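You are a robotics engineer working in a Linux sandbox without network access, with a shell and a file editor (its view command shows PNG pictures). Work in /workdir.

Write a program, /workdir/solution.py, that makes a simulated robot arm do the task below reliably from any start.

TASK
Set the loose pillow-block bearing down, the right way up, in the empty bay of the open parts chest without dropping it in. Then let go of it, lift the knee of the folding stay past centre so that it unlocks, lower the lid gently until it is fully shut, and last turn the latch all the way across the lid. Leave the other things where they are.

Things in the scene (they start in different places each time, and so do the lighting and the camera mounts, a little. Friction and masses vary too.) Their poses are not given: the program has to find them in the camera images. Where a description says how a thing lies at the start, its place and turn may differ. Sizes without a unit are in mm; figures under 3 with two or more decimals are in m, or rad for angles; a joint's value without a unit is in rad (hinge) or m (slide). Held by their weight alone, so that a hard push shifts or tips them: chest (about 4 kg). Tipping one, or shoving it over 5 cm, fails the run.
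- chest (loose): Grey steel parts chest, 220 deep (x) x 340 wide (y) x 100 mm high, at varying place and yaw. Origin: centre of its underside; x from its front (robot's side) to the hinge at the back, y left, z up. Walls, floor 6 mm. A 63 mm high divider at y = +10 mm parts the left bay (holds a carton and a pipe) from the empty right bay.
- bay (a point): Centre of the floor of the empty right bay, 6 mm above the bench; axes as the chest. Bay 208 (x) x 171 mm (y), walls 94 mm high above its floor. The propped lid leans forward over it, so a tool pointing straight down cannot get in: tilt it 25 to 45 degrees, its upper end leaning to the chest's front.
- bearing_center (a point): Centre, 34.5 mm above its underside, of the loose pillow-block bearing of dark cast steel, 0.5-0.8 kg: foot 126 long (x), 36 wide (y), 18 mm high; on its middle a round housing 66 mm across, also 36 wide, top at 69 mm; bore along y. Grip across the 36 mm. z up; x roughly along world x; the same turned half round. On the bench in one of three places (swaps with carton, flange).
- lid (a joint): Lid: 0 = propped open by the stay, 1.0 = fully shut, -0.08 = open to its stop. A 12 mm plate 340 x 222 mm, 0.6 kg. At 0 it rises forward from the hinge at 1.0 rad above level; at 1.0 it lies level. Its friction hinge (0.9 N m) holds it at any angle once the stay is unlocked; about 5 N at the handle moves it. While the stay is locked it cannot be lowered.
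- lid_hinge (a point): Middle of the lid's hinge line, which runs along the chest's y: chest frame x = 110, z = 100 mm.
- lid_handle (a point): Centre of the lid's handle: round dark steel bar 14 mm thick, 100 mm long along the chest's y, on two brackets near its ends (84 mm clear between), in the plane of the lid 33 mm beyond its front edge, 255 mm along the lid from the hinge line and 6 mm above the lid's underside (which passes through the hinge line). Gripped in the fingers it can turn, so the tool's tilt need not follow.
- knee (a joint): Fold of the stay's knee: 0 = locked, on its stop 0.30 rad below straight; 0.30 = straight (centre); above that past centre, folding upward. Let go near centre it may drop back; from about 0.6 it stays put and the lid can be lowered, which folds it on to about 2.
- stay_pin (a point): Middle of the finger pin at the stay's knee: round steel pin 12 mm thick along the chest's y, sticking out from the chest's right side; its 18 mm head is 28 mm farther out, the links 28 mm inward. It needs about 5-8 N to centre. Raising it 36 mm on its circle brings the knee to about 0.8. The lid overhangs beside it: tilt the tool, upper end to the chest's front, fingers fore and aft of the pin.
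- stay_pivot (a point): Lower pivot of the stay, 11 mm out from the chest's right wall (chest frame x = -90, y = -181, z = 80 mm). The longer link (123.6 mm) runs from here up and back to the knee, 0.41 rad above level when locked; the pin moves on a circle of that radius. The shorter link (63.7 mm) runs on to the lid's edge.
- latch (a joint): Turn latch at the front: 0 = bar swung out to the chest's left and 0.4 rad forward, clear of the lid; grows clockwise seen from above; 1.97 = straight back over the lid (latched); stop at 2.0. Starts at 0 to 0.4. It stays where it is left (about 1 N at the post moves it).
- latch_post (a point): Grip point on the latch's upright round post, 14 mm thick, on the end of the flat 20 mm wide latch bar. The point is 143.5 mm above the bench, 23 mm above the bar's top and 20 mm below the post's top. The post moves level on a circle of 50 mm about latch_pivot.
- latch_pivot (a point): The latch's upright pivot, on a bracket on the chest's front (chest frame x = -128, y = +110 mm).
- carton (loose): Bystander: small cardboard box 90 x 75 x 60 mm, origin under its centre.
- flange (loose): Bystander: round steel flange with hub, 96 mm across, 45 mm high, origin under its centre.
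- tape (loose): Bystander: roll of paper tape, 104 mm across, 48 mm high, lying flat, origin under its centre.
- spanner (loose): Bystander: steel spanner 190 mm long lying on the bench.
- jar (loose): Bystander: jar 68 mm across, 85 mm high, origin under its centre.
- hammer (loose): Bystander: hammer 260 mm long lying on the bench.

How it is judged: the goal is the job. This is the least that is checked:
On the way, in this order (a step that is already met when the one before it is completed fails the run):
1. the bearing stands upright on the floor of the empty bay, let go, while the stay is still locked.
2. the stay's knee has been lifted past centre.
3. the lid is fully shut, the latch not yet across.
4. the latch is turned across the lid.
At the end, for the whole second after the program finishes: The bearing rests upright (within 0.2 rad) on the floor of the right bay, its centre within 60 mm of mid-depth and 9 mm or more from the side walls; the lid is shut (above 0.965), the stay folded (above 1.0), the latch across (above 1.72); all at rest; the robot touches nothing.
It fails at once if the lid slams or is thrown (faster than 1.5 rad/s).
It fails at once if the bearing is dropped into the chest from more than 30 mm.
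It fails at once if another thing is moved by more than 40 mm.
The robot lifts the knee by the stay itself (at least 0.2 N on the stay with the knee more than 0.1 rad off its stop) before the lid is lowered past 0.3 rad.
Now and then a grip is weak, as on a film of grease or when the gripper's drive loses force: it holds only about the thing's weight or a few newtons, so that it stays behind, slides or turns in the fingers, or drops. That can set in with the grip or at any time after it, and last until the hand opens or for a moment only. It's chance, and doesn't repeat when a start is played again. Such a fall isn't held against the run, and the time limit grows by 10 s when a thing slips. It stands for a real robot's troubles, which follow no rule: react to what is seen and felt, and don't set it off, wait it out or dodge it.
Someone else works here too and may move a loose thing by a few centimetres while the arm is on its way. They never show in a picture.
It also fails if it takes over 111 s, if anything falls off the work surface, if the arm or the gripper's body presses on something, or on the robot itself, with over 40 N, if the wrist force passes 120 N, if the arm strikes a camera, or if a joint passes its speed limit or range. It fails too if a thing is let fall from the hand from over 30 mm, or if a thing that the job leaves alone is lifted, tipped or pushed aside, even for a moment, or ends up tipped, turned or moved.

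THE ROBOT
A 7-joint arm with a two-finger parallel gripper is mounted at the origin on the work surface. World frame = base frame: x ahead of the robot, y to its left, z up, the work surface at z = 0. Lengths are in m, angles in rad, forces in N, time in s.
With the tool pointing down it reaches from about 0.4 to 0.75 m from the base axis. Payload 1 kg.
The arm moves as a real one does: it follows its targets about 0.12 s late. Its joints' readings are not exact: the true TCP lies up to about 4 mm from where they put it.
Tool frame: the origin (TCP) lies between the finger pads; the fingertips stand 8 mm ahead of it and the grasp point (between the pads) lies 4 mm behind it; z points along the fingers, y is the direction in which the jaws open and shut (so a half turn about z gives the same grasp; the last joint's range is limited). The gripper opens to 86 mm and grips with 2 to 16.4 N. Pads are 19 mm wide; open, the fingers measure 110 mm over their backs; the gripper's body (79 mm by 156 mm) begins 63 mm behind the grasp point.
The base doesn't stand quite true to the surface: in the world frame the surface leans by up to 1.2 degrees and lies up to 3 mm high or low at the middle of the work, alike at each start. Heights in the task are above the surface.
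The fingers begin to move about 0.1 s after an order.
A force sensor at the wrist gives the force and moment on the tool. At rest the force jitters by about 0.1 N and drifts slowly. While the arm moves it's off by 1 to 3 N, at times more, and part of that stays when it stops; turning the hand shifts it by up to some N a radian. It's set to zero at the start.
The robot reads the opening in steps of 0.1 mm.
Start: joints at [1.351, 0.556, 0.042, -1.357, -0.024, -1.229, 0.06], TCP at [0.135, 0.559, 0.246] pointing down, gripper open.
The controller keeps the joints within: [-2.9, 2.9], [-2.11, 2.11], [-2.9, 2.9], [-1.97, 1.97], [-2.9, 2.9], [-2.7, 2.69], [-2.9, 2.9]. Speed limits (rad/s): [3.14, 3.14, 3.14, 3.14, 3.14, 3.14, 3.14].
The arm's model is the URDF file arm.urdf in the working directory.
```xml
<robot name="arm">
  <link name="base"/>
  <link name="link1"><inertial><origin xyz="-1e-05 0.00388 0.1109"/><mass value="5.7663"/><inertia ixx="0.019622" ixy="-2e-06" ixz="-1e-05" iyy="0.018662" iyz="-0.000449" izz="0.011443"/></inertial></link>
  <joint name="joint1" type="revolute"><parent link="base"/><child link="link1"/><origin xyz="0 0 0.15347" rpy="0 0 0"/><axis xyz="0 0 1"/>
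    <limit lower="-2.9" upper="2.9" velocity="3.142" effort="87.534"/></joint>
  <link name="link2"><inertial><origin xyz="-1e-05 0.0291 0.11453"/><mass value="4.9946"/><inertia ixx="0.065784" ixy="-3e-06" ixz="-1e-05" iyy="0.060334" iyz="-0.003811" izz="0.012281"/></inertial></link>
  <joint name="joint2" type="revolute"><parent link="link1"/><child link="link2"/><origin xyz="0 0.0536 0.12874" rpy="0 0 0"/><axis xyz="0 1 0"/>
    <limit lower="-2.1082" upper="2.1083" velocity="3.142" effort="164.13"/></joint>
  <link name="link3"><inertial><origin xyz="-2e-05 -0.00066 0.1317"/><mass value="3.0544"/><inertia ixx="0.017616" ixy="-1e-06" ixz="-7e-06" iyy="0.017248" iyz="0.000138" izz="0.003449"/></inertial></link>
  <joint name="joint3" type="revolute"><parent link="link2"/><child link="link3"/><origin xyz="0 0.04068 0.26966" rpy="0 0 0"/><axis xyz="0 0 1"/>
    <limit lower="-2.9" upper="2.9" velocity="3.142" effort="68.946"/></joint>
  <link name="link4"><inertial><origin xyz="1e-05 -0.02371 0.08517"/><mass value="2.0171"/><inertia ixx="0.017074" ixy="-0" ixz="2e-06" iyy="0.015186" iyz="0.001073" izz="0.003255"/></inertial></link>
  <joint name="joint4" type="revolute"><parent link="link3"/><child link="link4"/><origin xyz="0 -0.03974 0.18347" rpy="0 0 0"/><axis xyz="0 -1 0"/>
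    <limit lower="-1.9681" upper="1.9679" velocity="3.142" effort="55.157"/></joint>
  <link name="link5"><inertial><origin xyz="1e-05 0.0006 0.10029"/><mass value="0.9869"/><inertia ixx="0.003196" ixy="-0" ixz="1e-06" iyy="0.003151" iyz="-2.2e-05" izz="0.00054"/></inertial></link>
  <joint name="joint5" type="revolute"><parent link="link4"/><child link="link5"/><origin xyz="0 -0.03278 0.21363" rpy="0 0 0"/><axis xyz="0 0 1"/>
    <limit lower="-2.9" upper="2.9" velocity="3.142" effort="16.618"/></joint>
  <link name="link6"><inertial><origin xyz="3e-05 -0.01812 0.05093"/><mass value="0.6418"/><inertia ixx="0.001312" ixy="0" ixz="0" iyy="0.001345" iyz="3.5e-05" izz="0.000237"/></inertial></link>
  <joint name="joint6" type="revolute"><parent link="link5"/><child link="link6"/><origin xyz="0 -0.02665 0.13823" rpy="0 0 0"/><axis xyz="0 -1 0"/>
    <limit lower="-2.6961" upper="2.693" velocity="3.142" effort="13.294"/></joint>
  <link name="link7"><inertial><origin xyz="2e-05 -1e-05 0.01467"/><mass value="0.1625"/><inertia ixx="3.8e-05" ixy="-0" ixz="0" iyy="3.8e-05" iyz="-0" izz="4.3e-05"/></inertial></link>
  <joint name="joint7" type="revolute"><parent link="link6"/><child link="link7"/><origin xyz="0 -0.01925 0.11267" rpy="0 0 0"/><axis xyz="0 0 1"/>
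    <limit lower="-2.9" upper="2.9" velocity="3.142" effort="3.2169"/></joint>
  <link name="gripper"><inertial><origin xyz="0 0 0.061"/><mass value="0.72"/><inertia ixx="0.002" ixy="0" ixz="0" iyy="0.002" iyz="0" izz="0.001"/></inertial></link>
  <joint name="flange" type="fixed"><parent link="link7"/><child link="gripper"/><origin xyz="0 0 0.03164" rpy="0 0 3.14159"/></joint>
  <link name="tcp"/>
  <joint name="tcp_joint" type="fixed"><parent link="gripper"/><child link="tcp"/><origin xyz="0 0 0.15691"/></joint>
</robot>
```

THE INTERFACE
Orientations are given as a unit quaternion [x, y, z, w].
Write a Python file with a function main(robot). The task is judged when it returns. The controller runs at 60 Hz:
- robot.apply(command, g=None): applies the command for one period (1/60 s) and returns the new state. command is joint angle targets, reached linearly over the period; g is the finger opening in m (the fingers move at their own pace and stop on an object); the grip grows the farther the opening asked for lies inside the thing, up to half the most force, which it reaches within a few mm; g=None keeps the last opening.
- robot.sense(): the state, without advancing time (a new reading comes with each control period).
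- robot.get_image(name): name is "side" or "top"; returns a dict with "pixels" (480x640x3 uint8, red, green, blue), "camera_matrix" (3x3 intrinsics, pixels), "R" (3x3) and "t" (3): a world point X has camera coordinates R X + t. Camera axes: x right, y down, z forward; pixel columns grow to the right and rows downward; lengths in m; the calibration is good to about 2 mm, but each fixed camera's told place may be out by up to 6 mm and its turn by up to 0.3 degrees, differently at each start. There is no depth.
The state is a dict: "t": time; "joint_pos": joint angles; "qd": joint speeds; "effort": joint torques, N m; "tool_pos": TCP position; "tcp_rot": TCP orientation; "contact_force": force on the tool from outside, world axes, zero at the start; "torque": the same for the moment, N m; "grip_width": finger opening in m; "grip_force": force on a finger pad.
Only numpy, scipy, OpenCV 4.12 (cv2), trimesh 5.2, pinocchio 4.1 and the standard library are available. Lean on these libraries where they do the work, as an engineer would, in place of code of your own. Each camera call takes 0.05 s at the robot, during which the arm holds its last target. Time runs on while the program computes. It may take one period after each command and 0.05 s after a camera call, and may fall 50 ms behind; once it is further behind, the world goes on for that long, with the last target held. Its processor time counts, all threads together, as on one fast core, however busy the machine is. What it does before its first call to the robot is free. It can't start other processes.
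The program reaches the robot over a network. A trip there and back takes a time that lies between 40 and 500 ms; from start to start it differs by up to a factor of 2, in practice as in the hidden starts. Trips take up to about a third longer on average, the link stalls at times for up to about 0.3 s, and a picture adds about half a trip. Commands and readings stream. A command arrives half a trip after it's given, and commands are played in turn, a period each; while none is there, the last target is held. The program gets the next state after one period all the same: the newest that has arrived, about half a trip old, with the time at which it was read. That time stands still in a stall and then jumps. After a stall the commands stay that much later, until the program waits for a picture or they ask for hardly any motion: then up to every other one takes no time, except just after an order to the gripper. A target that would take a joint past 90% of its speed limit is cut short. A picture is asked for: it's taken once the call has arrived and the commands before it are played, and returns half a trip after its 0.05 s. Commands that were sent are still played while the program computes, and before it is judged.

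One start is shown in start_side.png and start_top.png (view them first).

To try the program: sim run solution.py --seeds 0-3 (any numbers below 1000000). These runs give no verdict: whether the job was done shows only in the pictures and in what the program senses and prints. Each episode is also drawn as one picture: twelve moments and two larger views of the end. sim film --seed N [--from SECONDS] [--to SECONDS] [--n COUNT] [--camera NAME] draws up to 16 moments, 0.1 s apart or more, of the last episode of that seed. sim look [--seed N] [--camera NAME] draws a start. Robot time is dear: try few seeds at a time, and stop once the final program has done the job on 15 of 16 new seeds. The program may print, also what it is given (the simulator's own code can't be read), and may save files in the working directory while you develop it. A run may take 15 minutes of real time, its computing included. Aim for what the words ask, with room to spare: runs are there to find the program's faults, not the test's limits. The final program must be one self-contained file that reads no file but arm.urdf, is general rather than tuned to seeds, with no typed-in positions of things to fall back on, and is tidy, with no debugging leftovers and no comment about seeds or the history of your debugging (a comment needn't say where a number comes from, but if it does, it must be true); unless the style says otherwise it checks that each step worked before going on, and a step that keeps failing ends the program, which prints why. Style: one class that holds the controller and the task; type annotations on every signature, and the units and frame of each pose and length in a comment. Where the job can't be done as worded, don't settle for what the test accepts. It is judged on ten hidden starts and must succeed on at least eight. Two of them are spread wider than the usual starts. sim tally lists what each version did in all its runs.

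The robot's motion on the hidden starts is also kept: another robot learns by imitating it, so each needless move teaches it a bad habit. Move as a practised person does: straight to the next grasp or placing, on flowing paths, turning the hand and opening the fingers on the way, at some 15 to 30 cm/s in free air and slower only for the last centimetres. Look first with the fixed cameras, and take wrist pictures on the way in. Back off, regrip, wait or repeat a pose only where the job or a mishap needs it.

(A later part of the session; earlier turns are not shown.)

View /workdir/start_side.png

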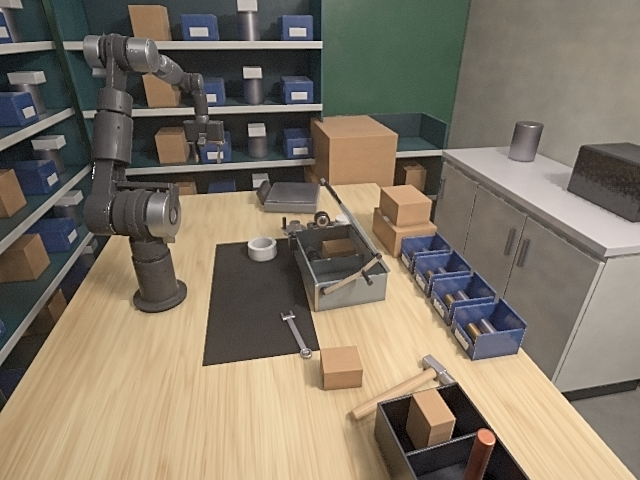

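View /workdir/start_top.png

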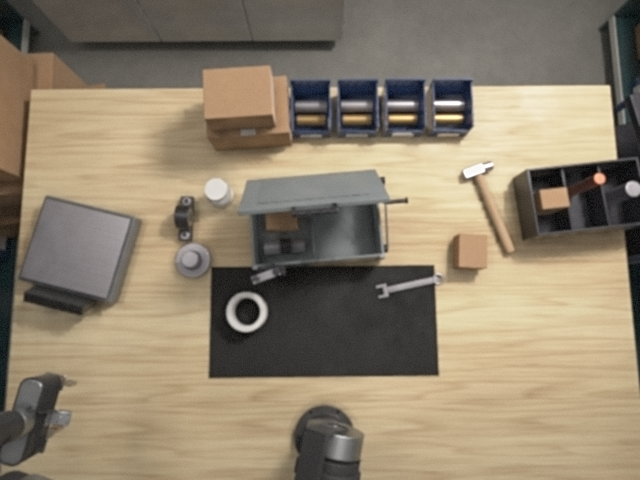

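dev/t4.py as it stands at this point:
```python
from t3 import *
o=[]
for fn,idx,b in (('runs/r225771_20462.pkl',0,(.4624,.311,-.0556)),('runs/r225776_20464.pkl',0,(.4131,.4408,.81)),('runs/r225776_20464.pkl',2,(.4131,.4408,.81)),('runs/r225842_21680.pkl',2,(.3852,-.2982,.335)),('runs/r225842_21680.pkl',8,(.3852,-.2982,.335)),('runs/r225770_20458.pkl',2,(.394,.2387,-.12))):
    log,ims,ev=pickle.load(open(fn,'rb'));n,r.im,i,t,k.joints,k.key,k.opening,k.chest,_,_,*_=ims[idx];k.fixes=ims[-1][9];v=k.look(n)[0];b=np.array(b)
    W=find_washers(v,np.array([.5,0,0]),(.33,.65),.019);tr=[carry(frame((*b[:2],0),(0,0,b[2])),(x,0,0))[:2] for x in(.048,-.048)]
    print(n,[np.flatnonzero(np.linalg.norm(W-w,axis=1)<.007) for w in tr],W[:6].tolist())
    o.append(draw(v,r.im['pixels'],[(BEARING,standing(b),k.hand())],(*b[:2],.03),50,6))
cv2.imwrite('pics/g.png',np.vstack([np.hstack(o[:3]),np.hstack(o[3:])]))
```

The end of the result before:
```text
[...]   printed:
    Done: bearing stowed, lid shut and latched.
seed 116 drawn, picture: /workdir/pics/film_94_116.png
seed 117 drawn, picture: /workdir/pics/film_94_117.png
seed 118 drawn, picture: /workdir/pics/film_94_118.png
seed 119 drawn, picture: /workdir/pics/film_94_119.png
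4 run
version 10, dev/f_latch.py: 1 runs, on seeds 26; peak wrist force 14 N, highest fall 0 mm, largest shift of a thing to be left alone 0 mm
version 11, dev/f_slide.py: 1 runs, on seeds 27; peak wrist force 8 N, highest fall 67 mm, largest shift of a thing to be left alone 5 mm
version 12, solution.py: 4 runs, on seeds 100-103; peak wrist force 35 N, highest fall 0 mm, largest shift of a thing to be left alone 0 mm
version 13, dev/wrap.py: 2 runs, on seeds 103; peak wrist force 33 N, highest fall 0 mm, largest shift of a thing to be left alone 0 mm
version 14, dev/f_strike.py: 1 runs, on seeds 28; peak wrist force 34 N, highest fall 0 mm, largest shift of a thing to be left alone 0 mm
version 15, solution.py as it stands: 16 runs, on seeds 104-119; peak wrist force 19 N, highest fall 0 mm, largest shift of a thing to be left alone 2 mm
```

```bash
cd /workdir && sim tally --help; sim film --help; python3 - <<'E'
import cv2,glob,numpy as np
S=[];T=[]
for s in range(104,120):
    im=cv2.imread(sorted(glob.glob(f'pics/film_*_{s}.png'))[-1])
    a=cv2.resize(im[830:1080,830:1110],None,fx=1.7,fy=1.7,interpolation=cv2.INTER_CUBIC);cv2.putText(a,str(s),(5,25),0,.8,(0,255,255),2);S.append(a)
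    a=cv2.resize(im[740:1000,110:500],None,fx=1.25,fy=1.25,interpolation=cv2.INTER_CUBIC);cv2.putText(a,str(s),(5,25),0,.8,(0,255,255),2);T.append(a)
for n,L in (('end_side',S),('end_top',T)): cv2.imwrite(f'pics/{n}.png',np.vstack([np.hstack(L[i:i+4]) for i in range(0,16,4)]))
E
```

View /workdir/pics/end_side.png

View /workdir/pics/end_top.png

```text
usage: sim tally [-h] [program]

positional arguments:
  program

options:
  -h, --help  show this help message and exit
usage: sim film [-h] [--seed SEED] [--from START] [--to STOP] [--n N]
                [--camera CAMERA]

options:
  -h, --help       show this help message and exit
  --seed SEED
  --from START
  --to STOP
  --n N
  --camera CAMERA
```

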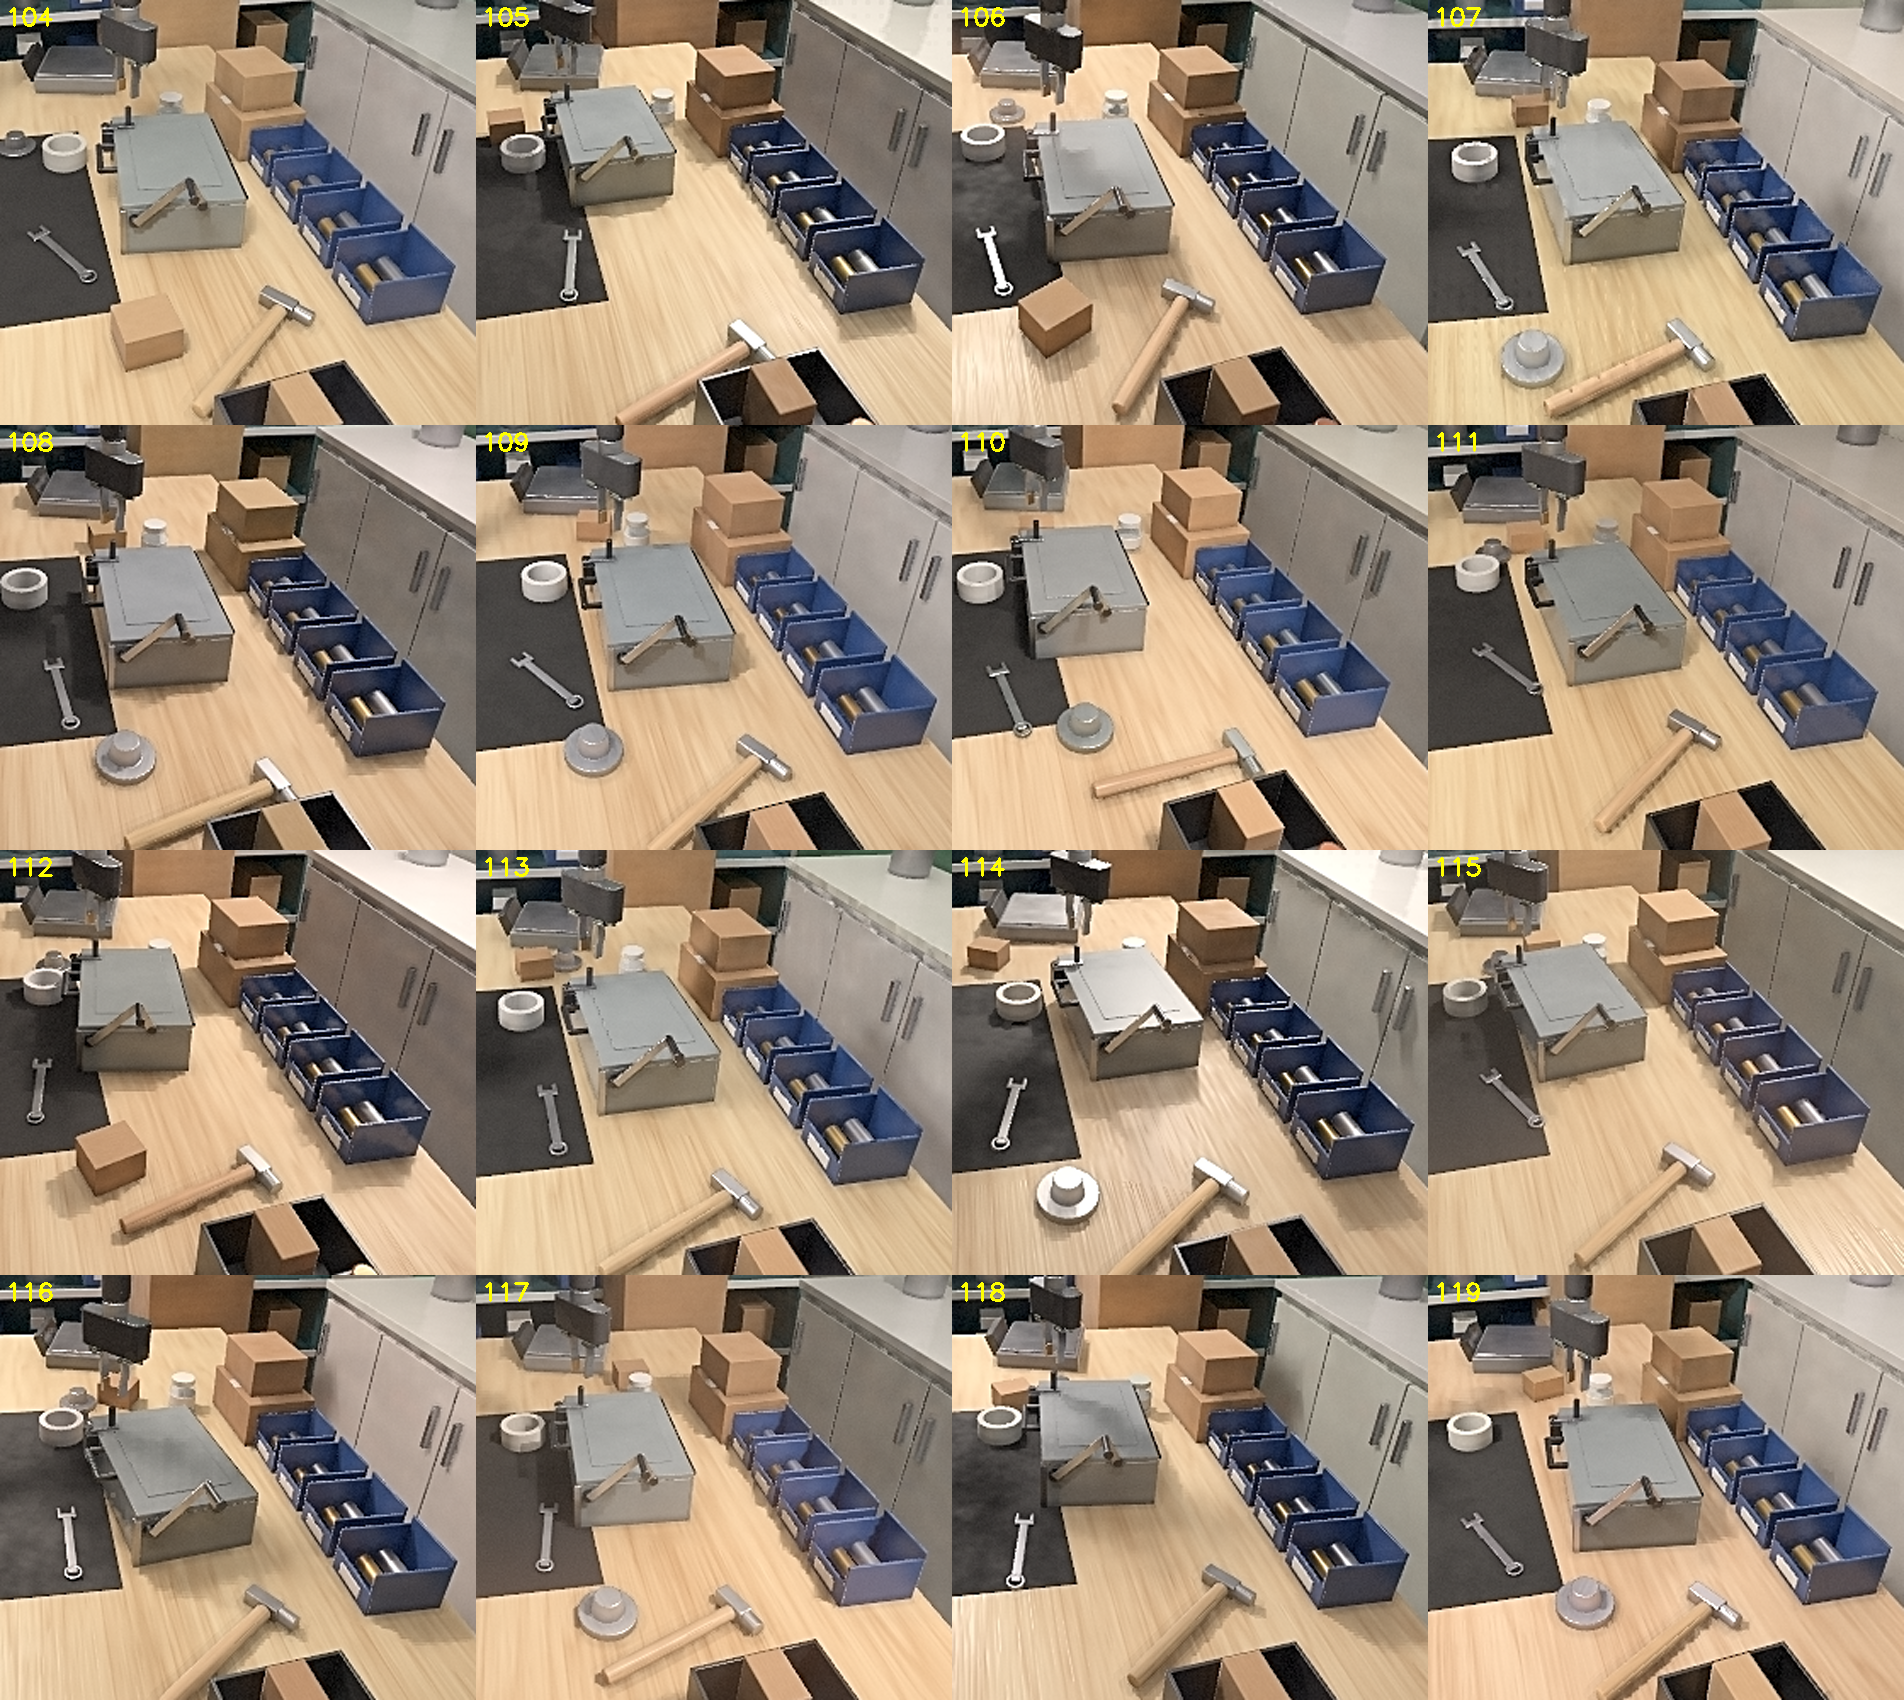

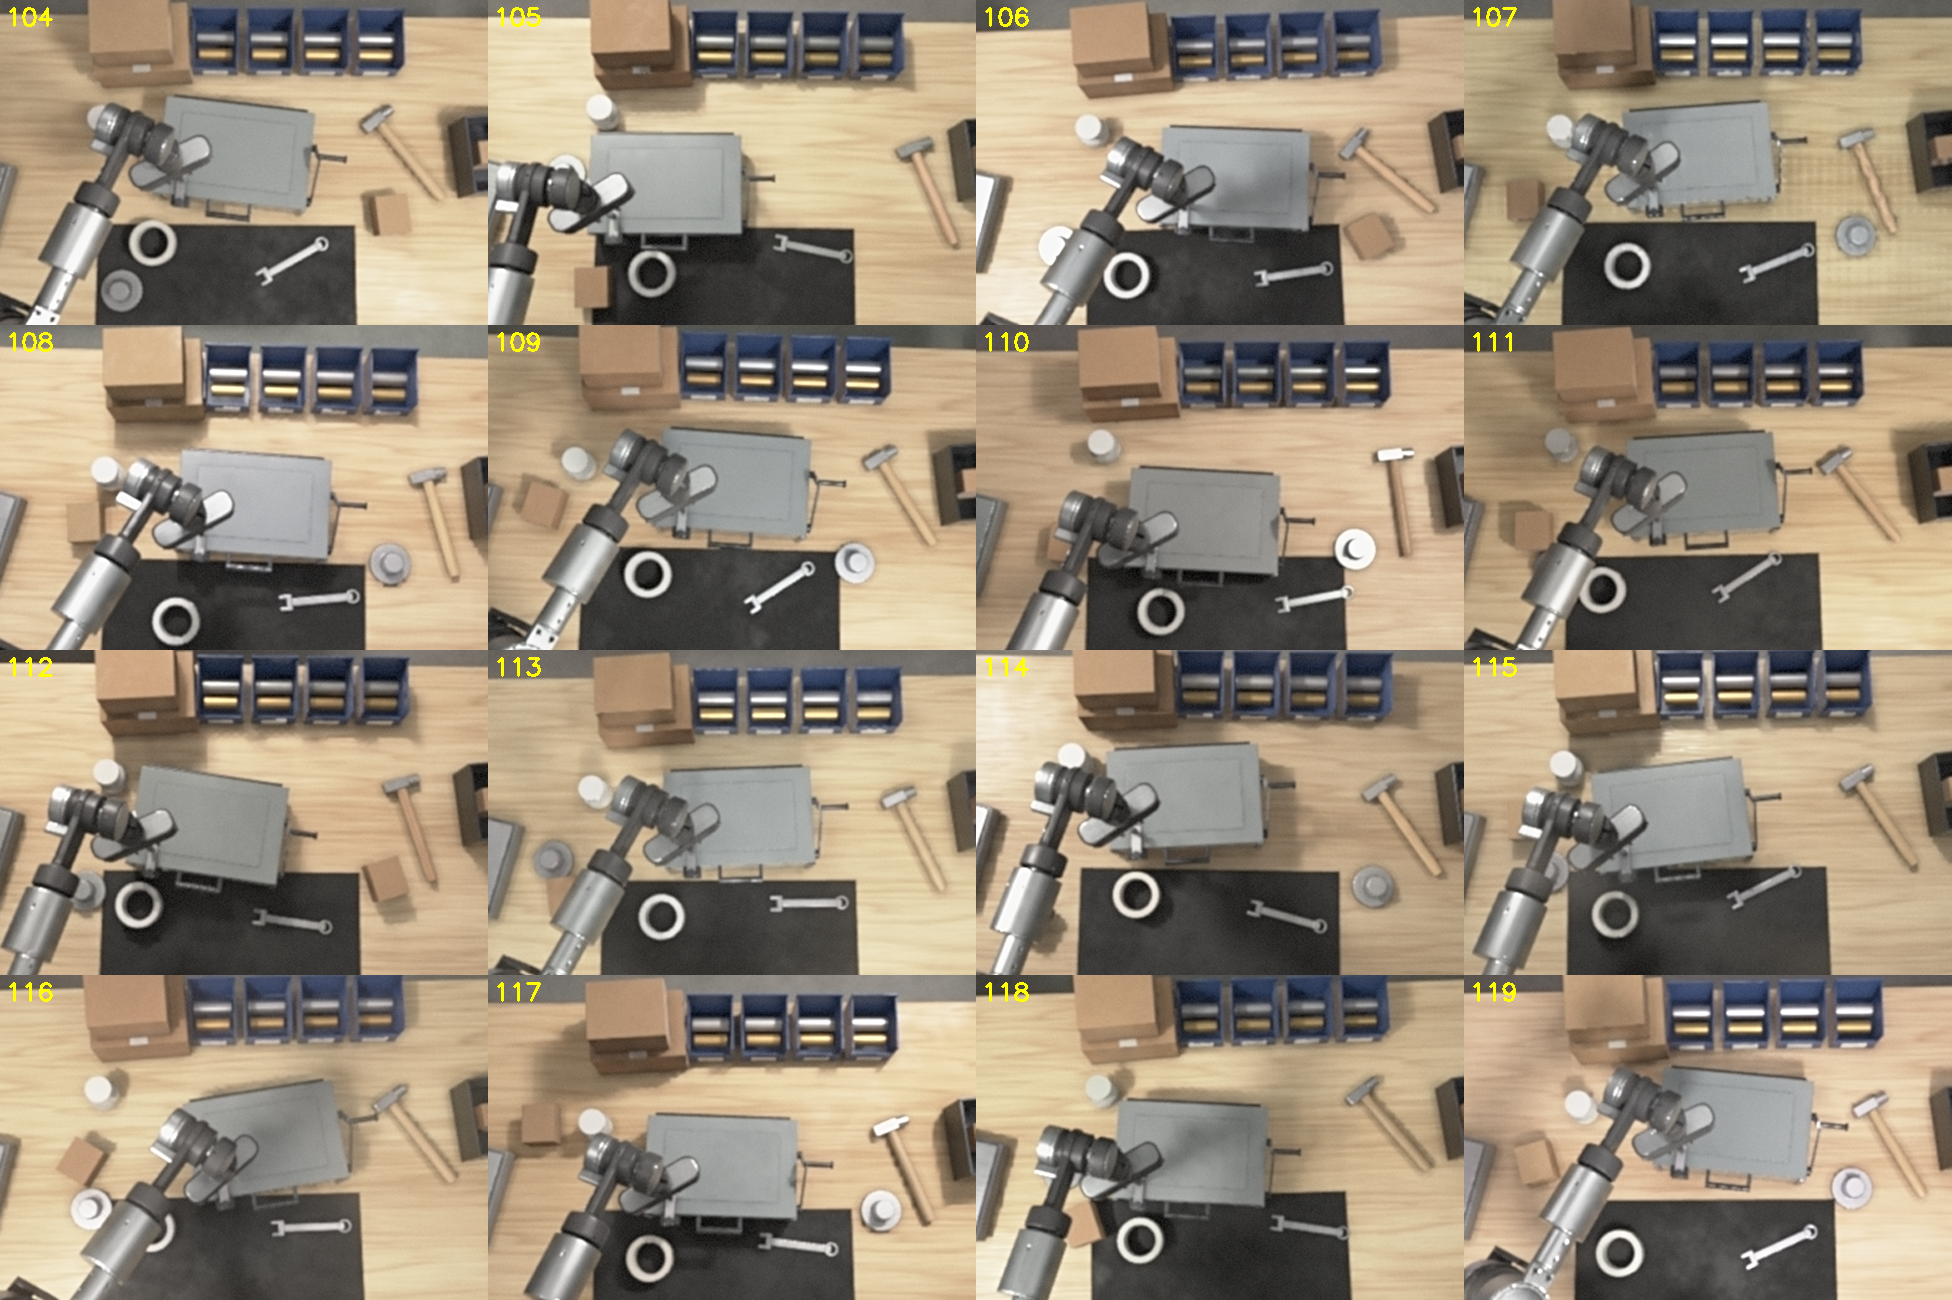

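```bash
cd /workdir && i=104; for T in 29.9 34.3 31.9 30.8 30.6 30.3 30.5 34.0 29.9 35.0 31.3 34.2 33.1 32.4 34.6 32.9; do a=$(python3 -c "print($T-12.2)"); b=$(python3 -c "print($T-12.1)"); sim film --seed $i --from $a --to $b --n 1 --camera side; i=$((i+1)); done; python3 -c "
import cv2,glob
print(cv2.imread(sorted(glob.glob('pics/part_*_104.png'))[-1]).shape)"
```

```text
picture: /workdir/pics/part_2_104.png
picture: /workdir/pics/part_3_105.png
picture: /workdir/pics/part_4_106.png
picture: /workdir/pics/part_5_107.png
picture: /workdir/pics/part_6_108.png
picture: /workdir/pics/part_7_109.png
picture: /workdir/pics/part_8_110.png
picture: /workdir/pics/part_9_111.png
picture: /workdir/pics/part_10_112.png
picture: /workdir/pics/part_11_113.png
picture: /workdir/pics/part_12_114.png
picture: /workdir/pics/part_13_115.png
picture: /workdir/pics/part_14_116.png
picture: /workdir/pics/part_15_117.png
picture: /workdir/pics/part_16_118.png
picture: /workdir/pics/part_17_119.png
(450, 1200, 3)
```

```bash
cd /workdir && python3 - <<'E'
import cv2,glob,numpy as np
L=[]
for s in range(104,120):
    im=cv2.imread(glob.glob(f'pics/part_*_{s}.png')[-1])
    a=cv2.resize(im[190:350,270:440],None,fx=2.8,fy=2.8,interpolation=cv2.INTER_CUBIC);a=(255*(a/255)**.7).astype(np.uint8);cv2.putText(a,str(s),(5,25),0,.8,(0,255,255),2);L.append(a)
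cv2.imwrite('pics/bay.png',np.vstack([np.hstack(L[i:i+4]) for i in range(0,16,4)]))
E
```

View /workdir/pics/bay.png

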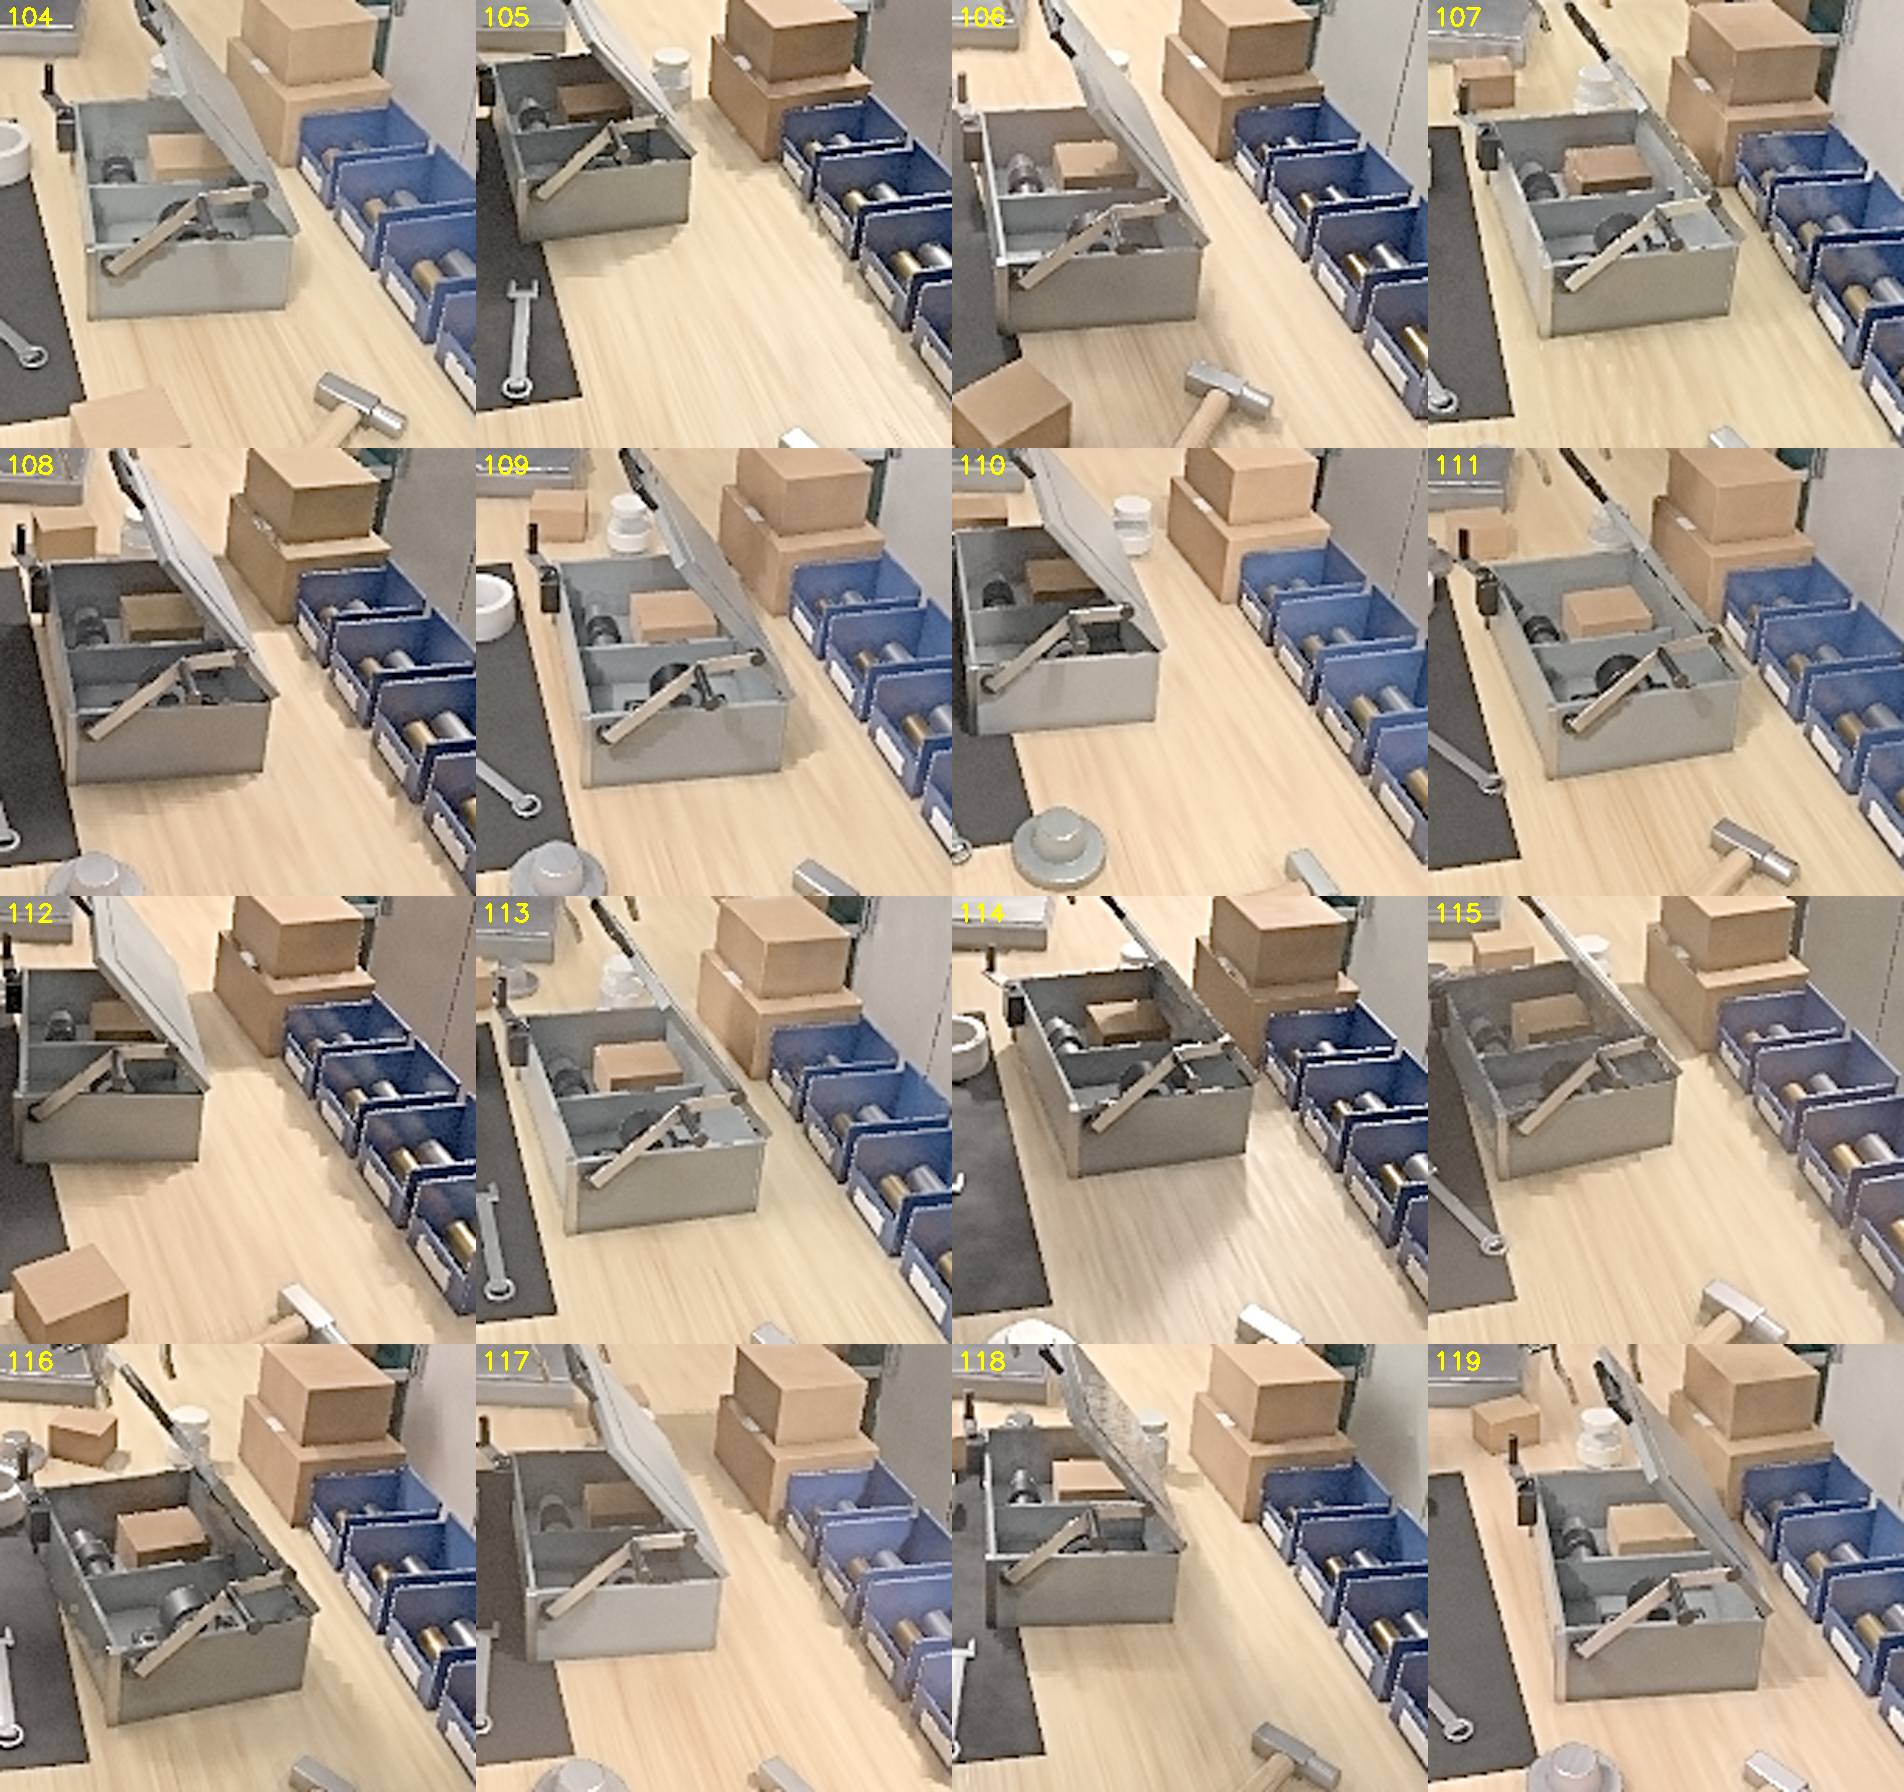

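```bash
cd /workdir && for i in $(seq 104 119); do sim film --seed $i --from 0 --to 13 --n 2 --camera top | sed 's/picture: //' | xargs -I{} cp {} pics/ab_$i.png; done; python3 - <<'E'
import cv2,numpy as np
L=[]
for s in range(104,120):
    im=cv2.imread(f'pics/ab_{s}.png').astype(np.float32)
    a,b=im[:450,:600],im[:450,600:]
    d=cv2.GaussianBlur((a-b).mean(2),(0,0),.7)
    o=np.clip(128+4*d,0,255).astype(np.uint8)[80:350,90:510]
    o=cv2.resize(o,None,fx=1.15,fy=1.15);cv2.putText(o,str(s),(5,25),0,.8,255,2);L.append(o)
print(im.shape)
cv2.imwrite('pics/diff.png',np.vstack([np.hstack(L[i:i+4]) for i in range(0,16,4)]))
E
```

View /workdir/pics/diff.png

```text
(450, 1200, 3)
```

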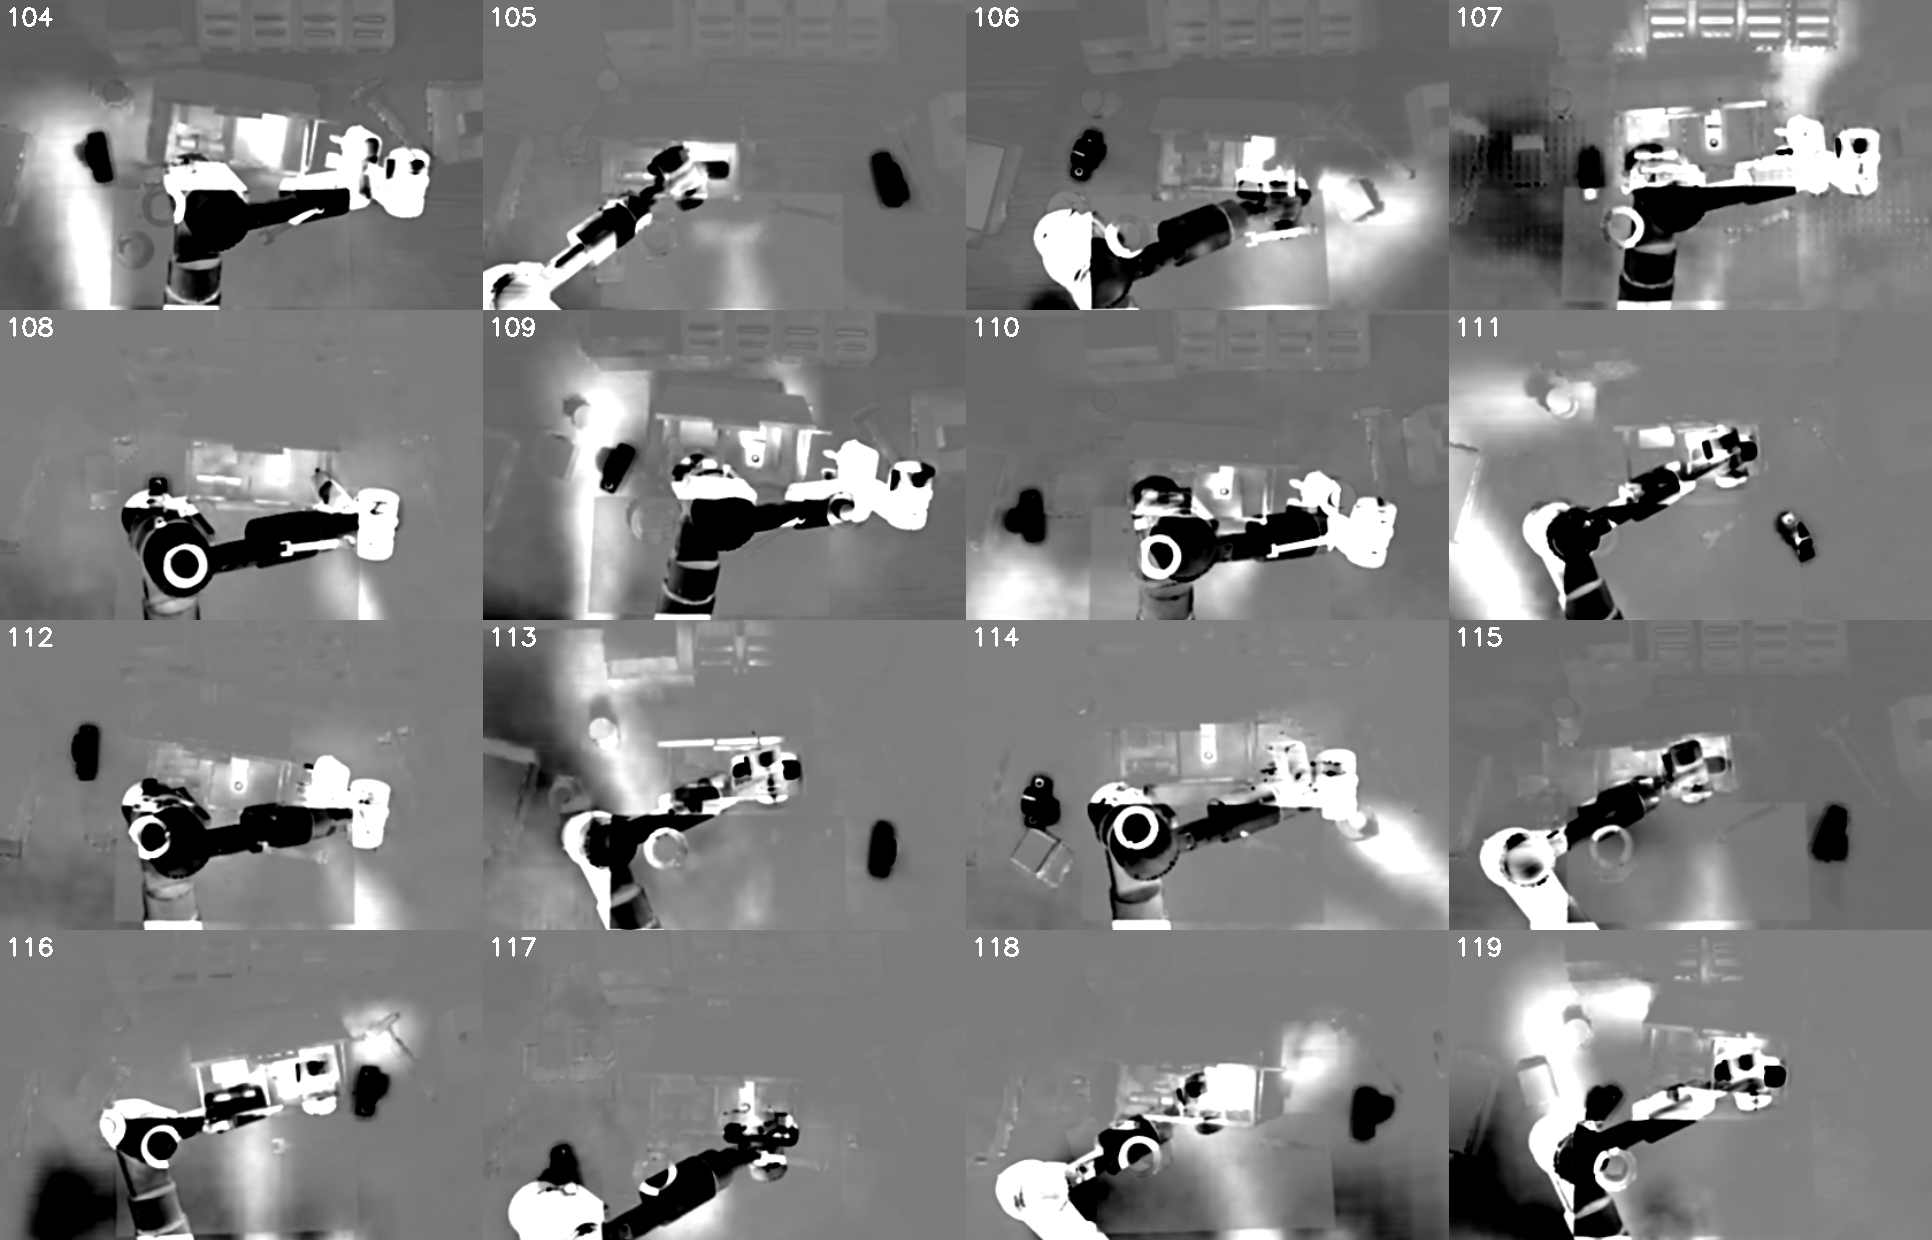

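```bash
cd /workdir && python3 - <<'E'
import subprocess,cv2,numpy as np
L=[]
for cam in('side','top'):
  for a in (0,4.2,4.9,5.3,5.7,6.1):
    p=subprocess.run(f'sim film --seed 114 --from {a} --to {a+.1} --n 1 --camera {cam}',shell=True,capture_output=True,text=True).stdout.split()[-1]
    im=cv2.imread(p);c=im[165:265,205:310] if cam=='side' else im[180:320,105:252]
    c=cv2.resize(c,(630,600),interpolation=cv2.INTER_CUBIC);cv2.putText(c,str(a),(5,25),0,.8,(0,255,255),2);L.append(c)
cv2.imwrite('pics/g.png',np.vstack([np.hstack(L[i:i+3]) for i in (0,3,6)]))
E
```

View /workdir/pics/g.png

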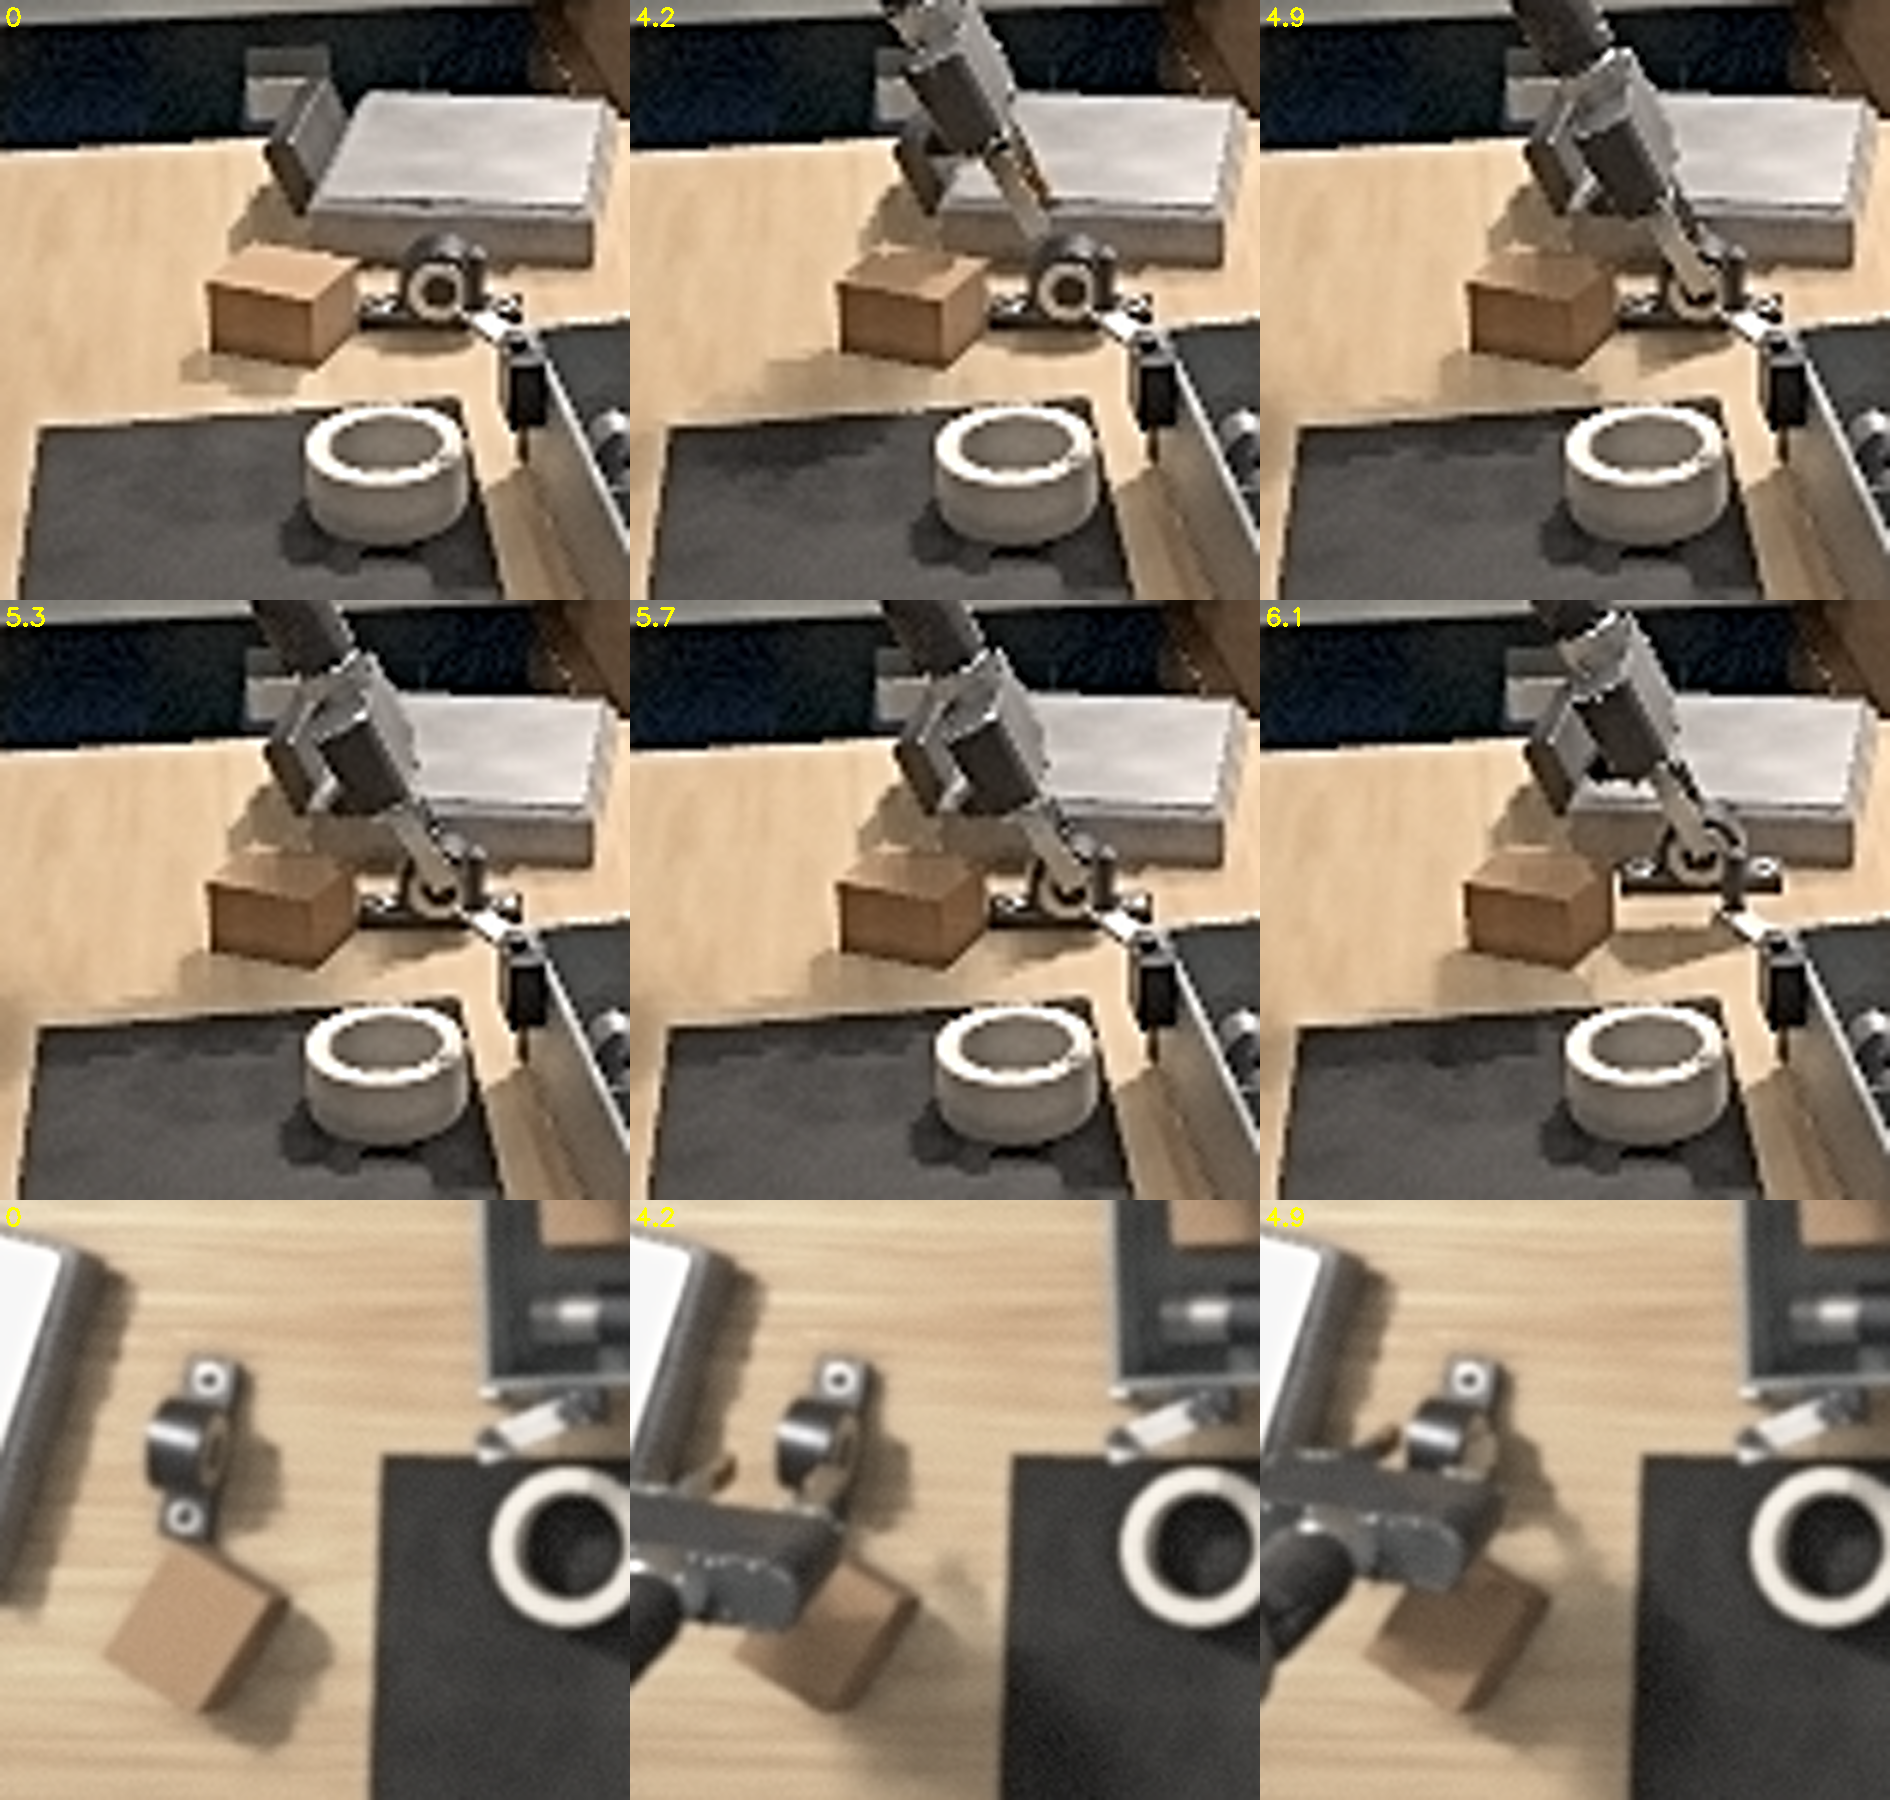

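```bash
cd /workdir && rm -rf dev_backup && python3 - <<'E'
import ast
s=open('solution.py').read();t=ast.parse(s)
print('unannotated:',[f.name for f in ast.walk(t) if isinstance(f,ast.FunctionDef) and (f.returns is None or any(a.annotation is None and a.arg!='self' for a in f.args.args))])
print('classes:',[c.name for c in t.body if isinstance(c,ast.ClassDef)],'longest line',max(map(len,s.splitlines())))
E
grep -n -i -E "seed|debug|LOG\(|open\(|todo" solution.py; sim tally | tail -1
```

```text
unannotated: []
classes: ['ChestTask'] longest line 114
version 15, solution.py as it stands: 16 runs, on seeds 104-119; peak wrist force 19 N, highest fall 0 mm, largest shift of a thing to be left alone 2 mm
```

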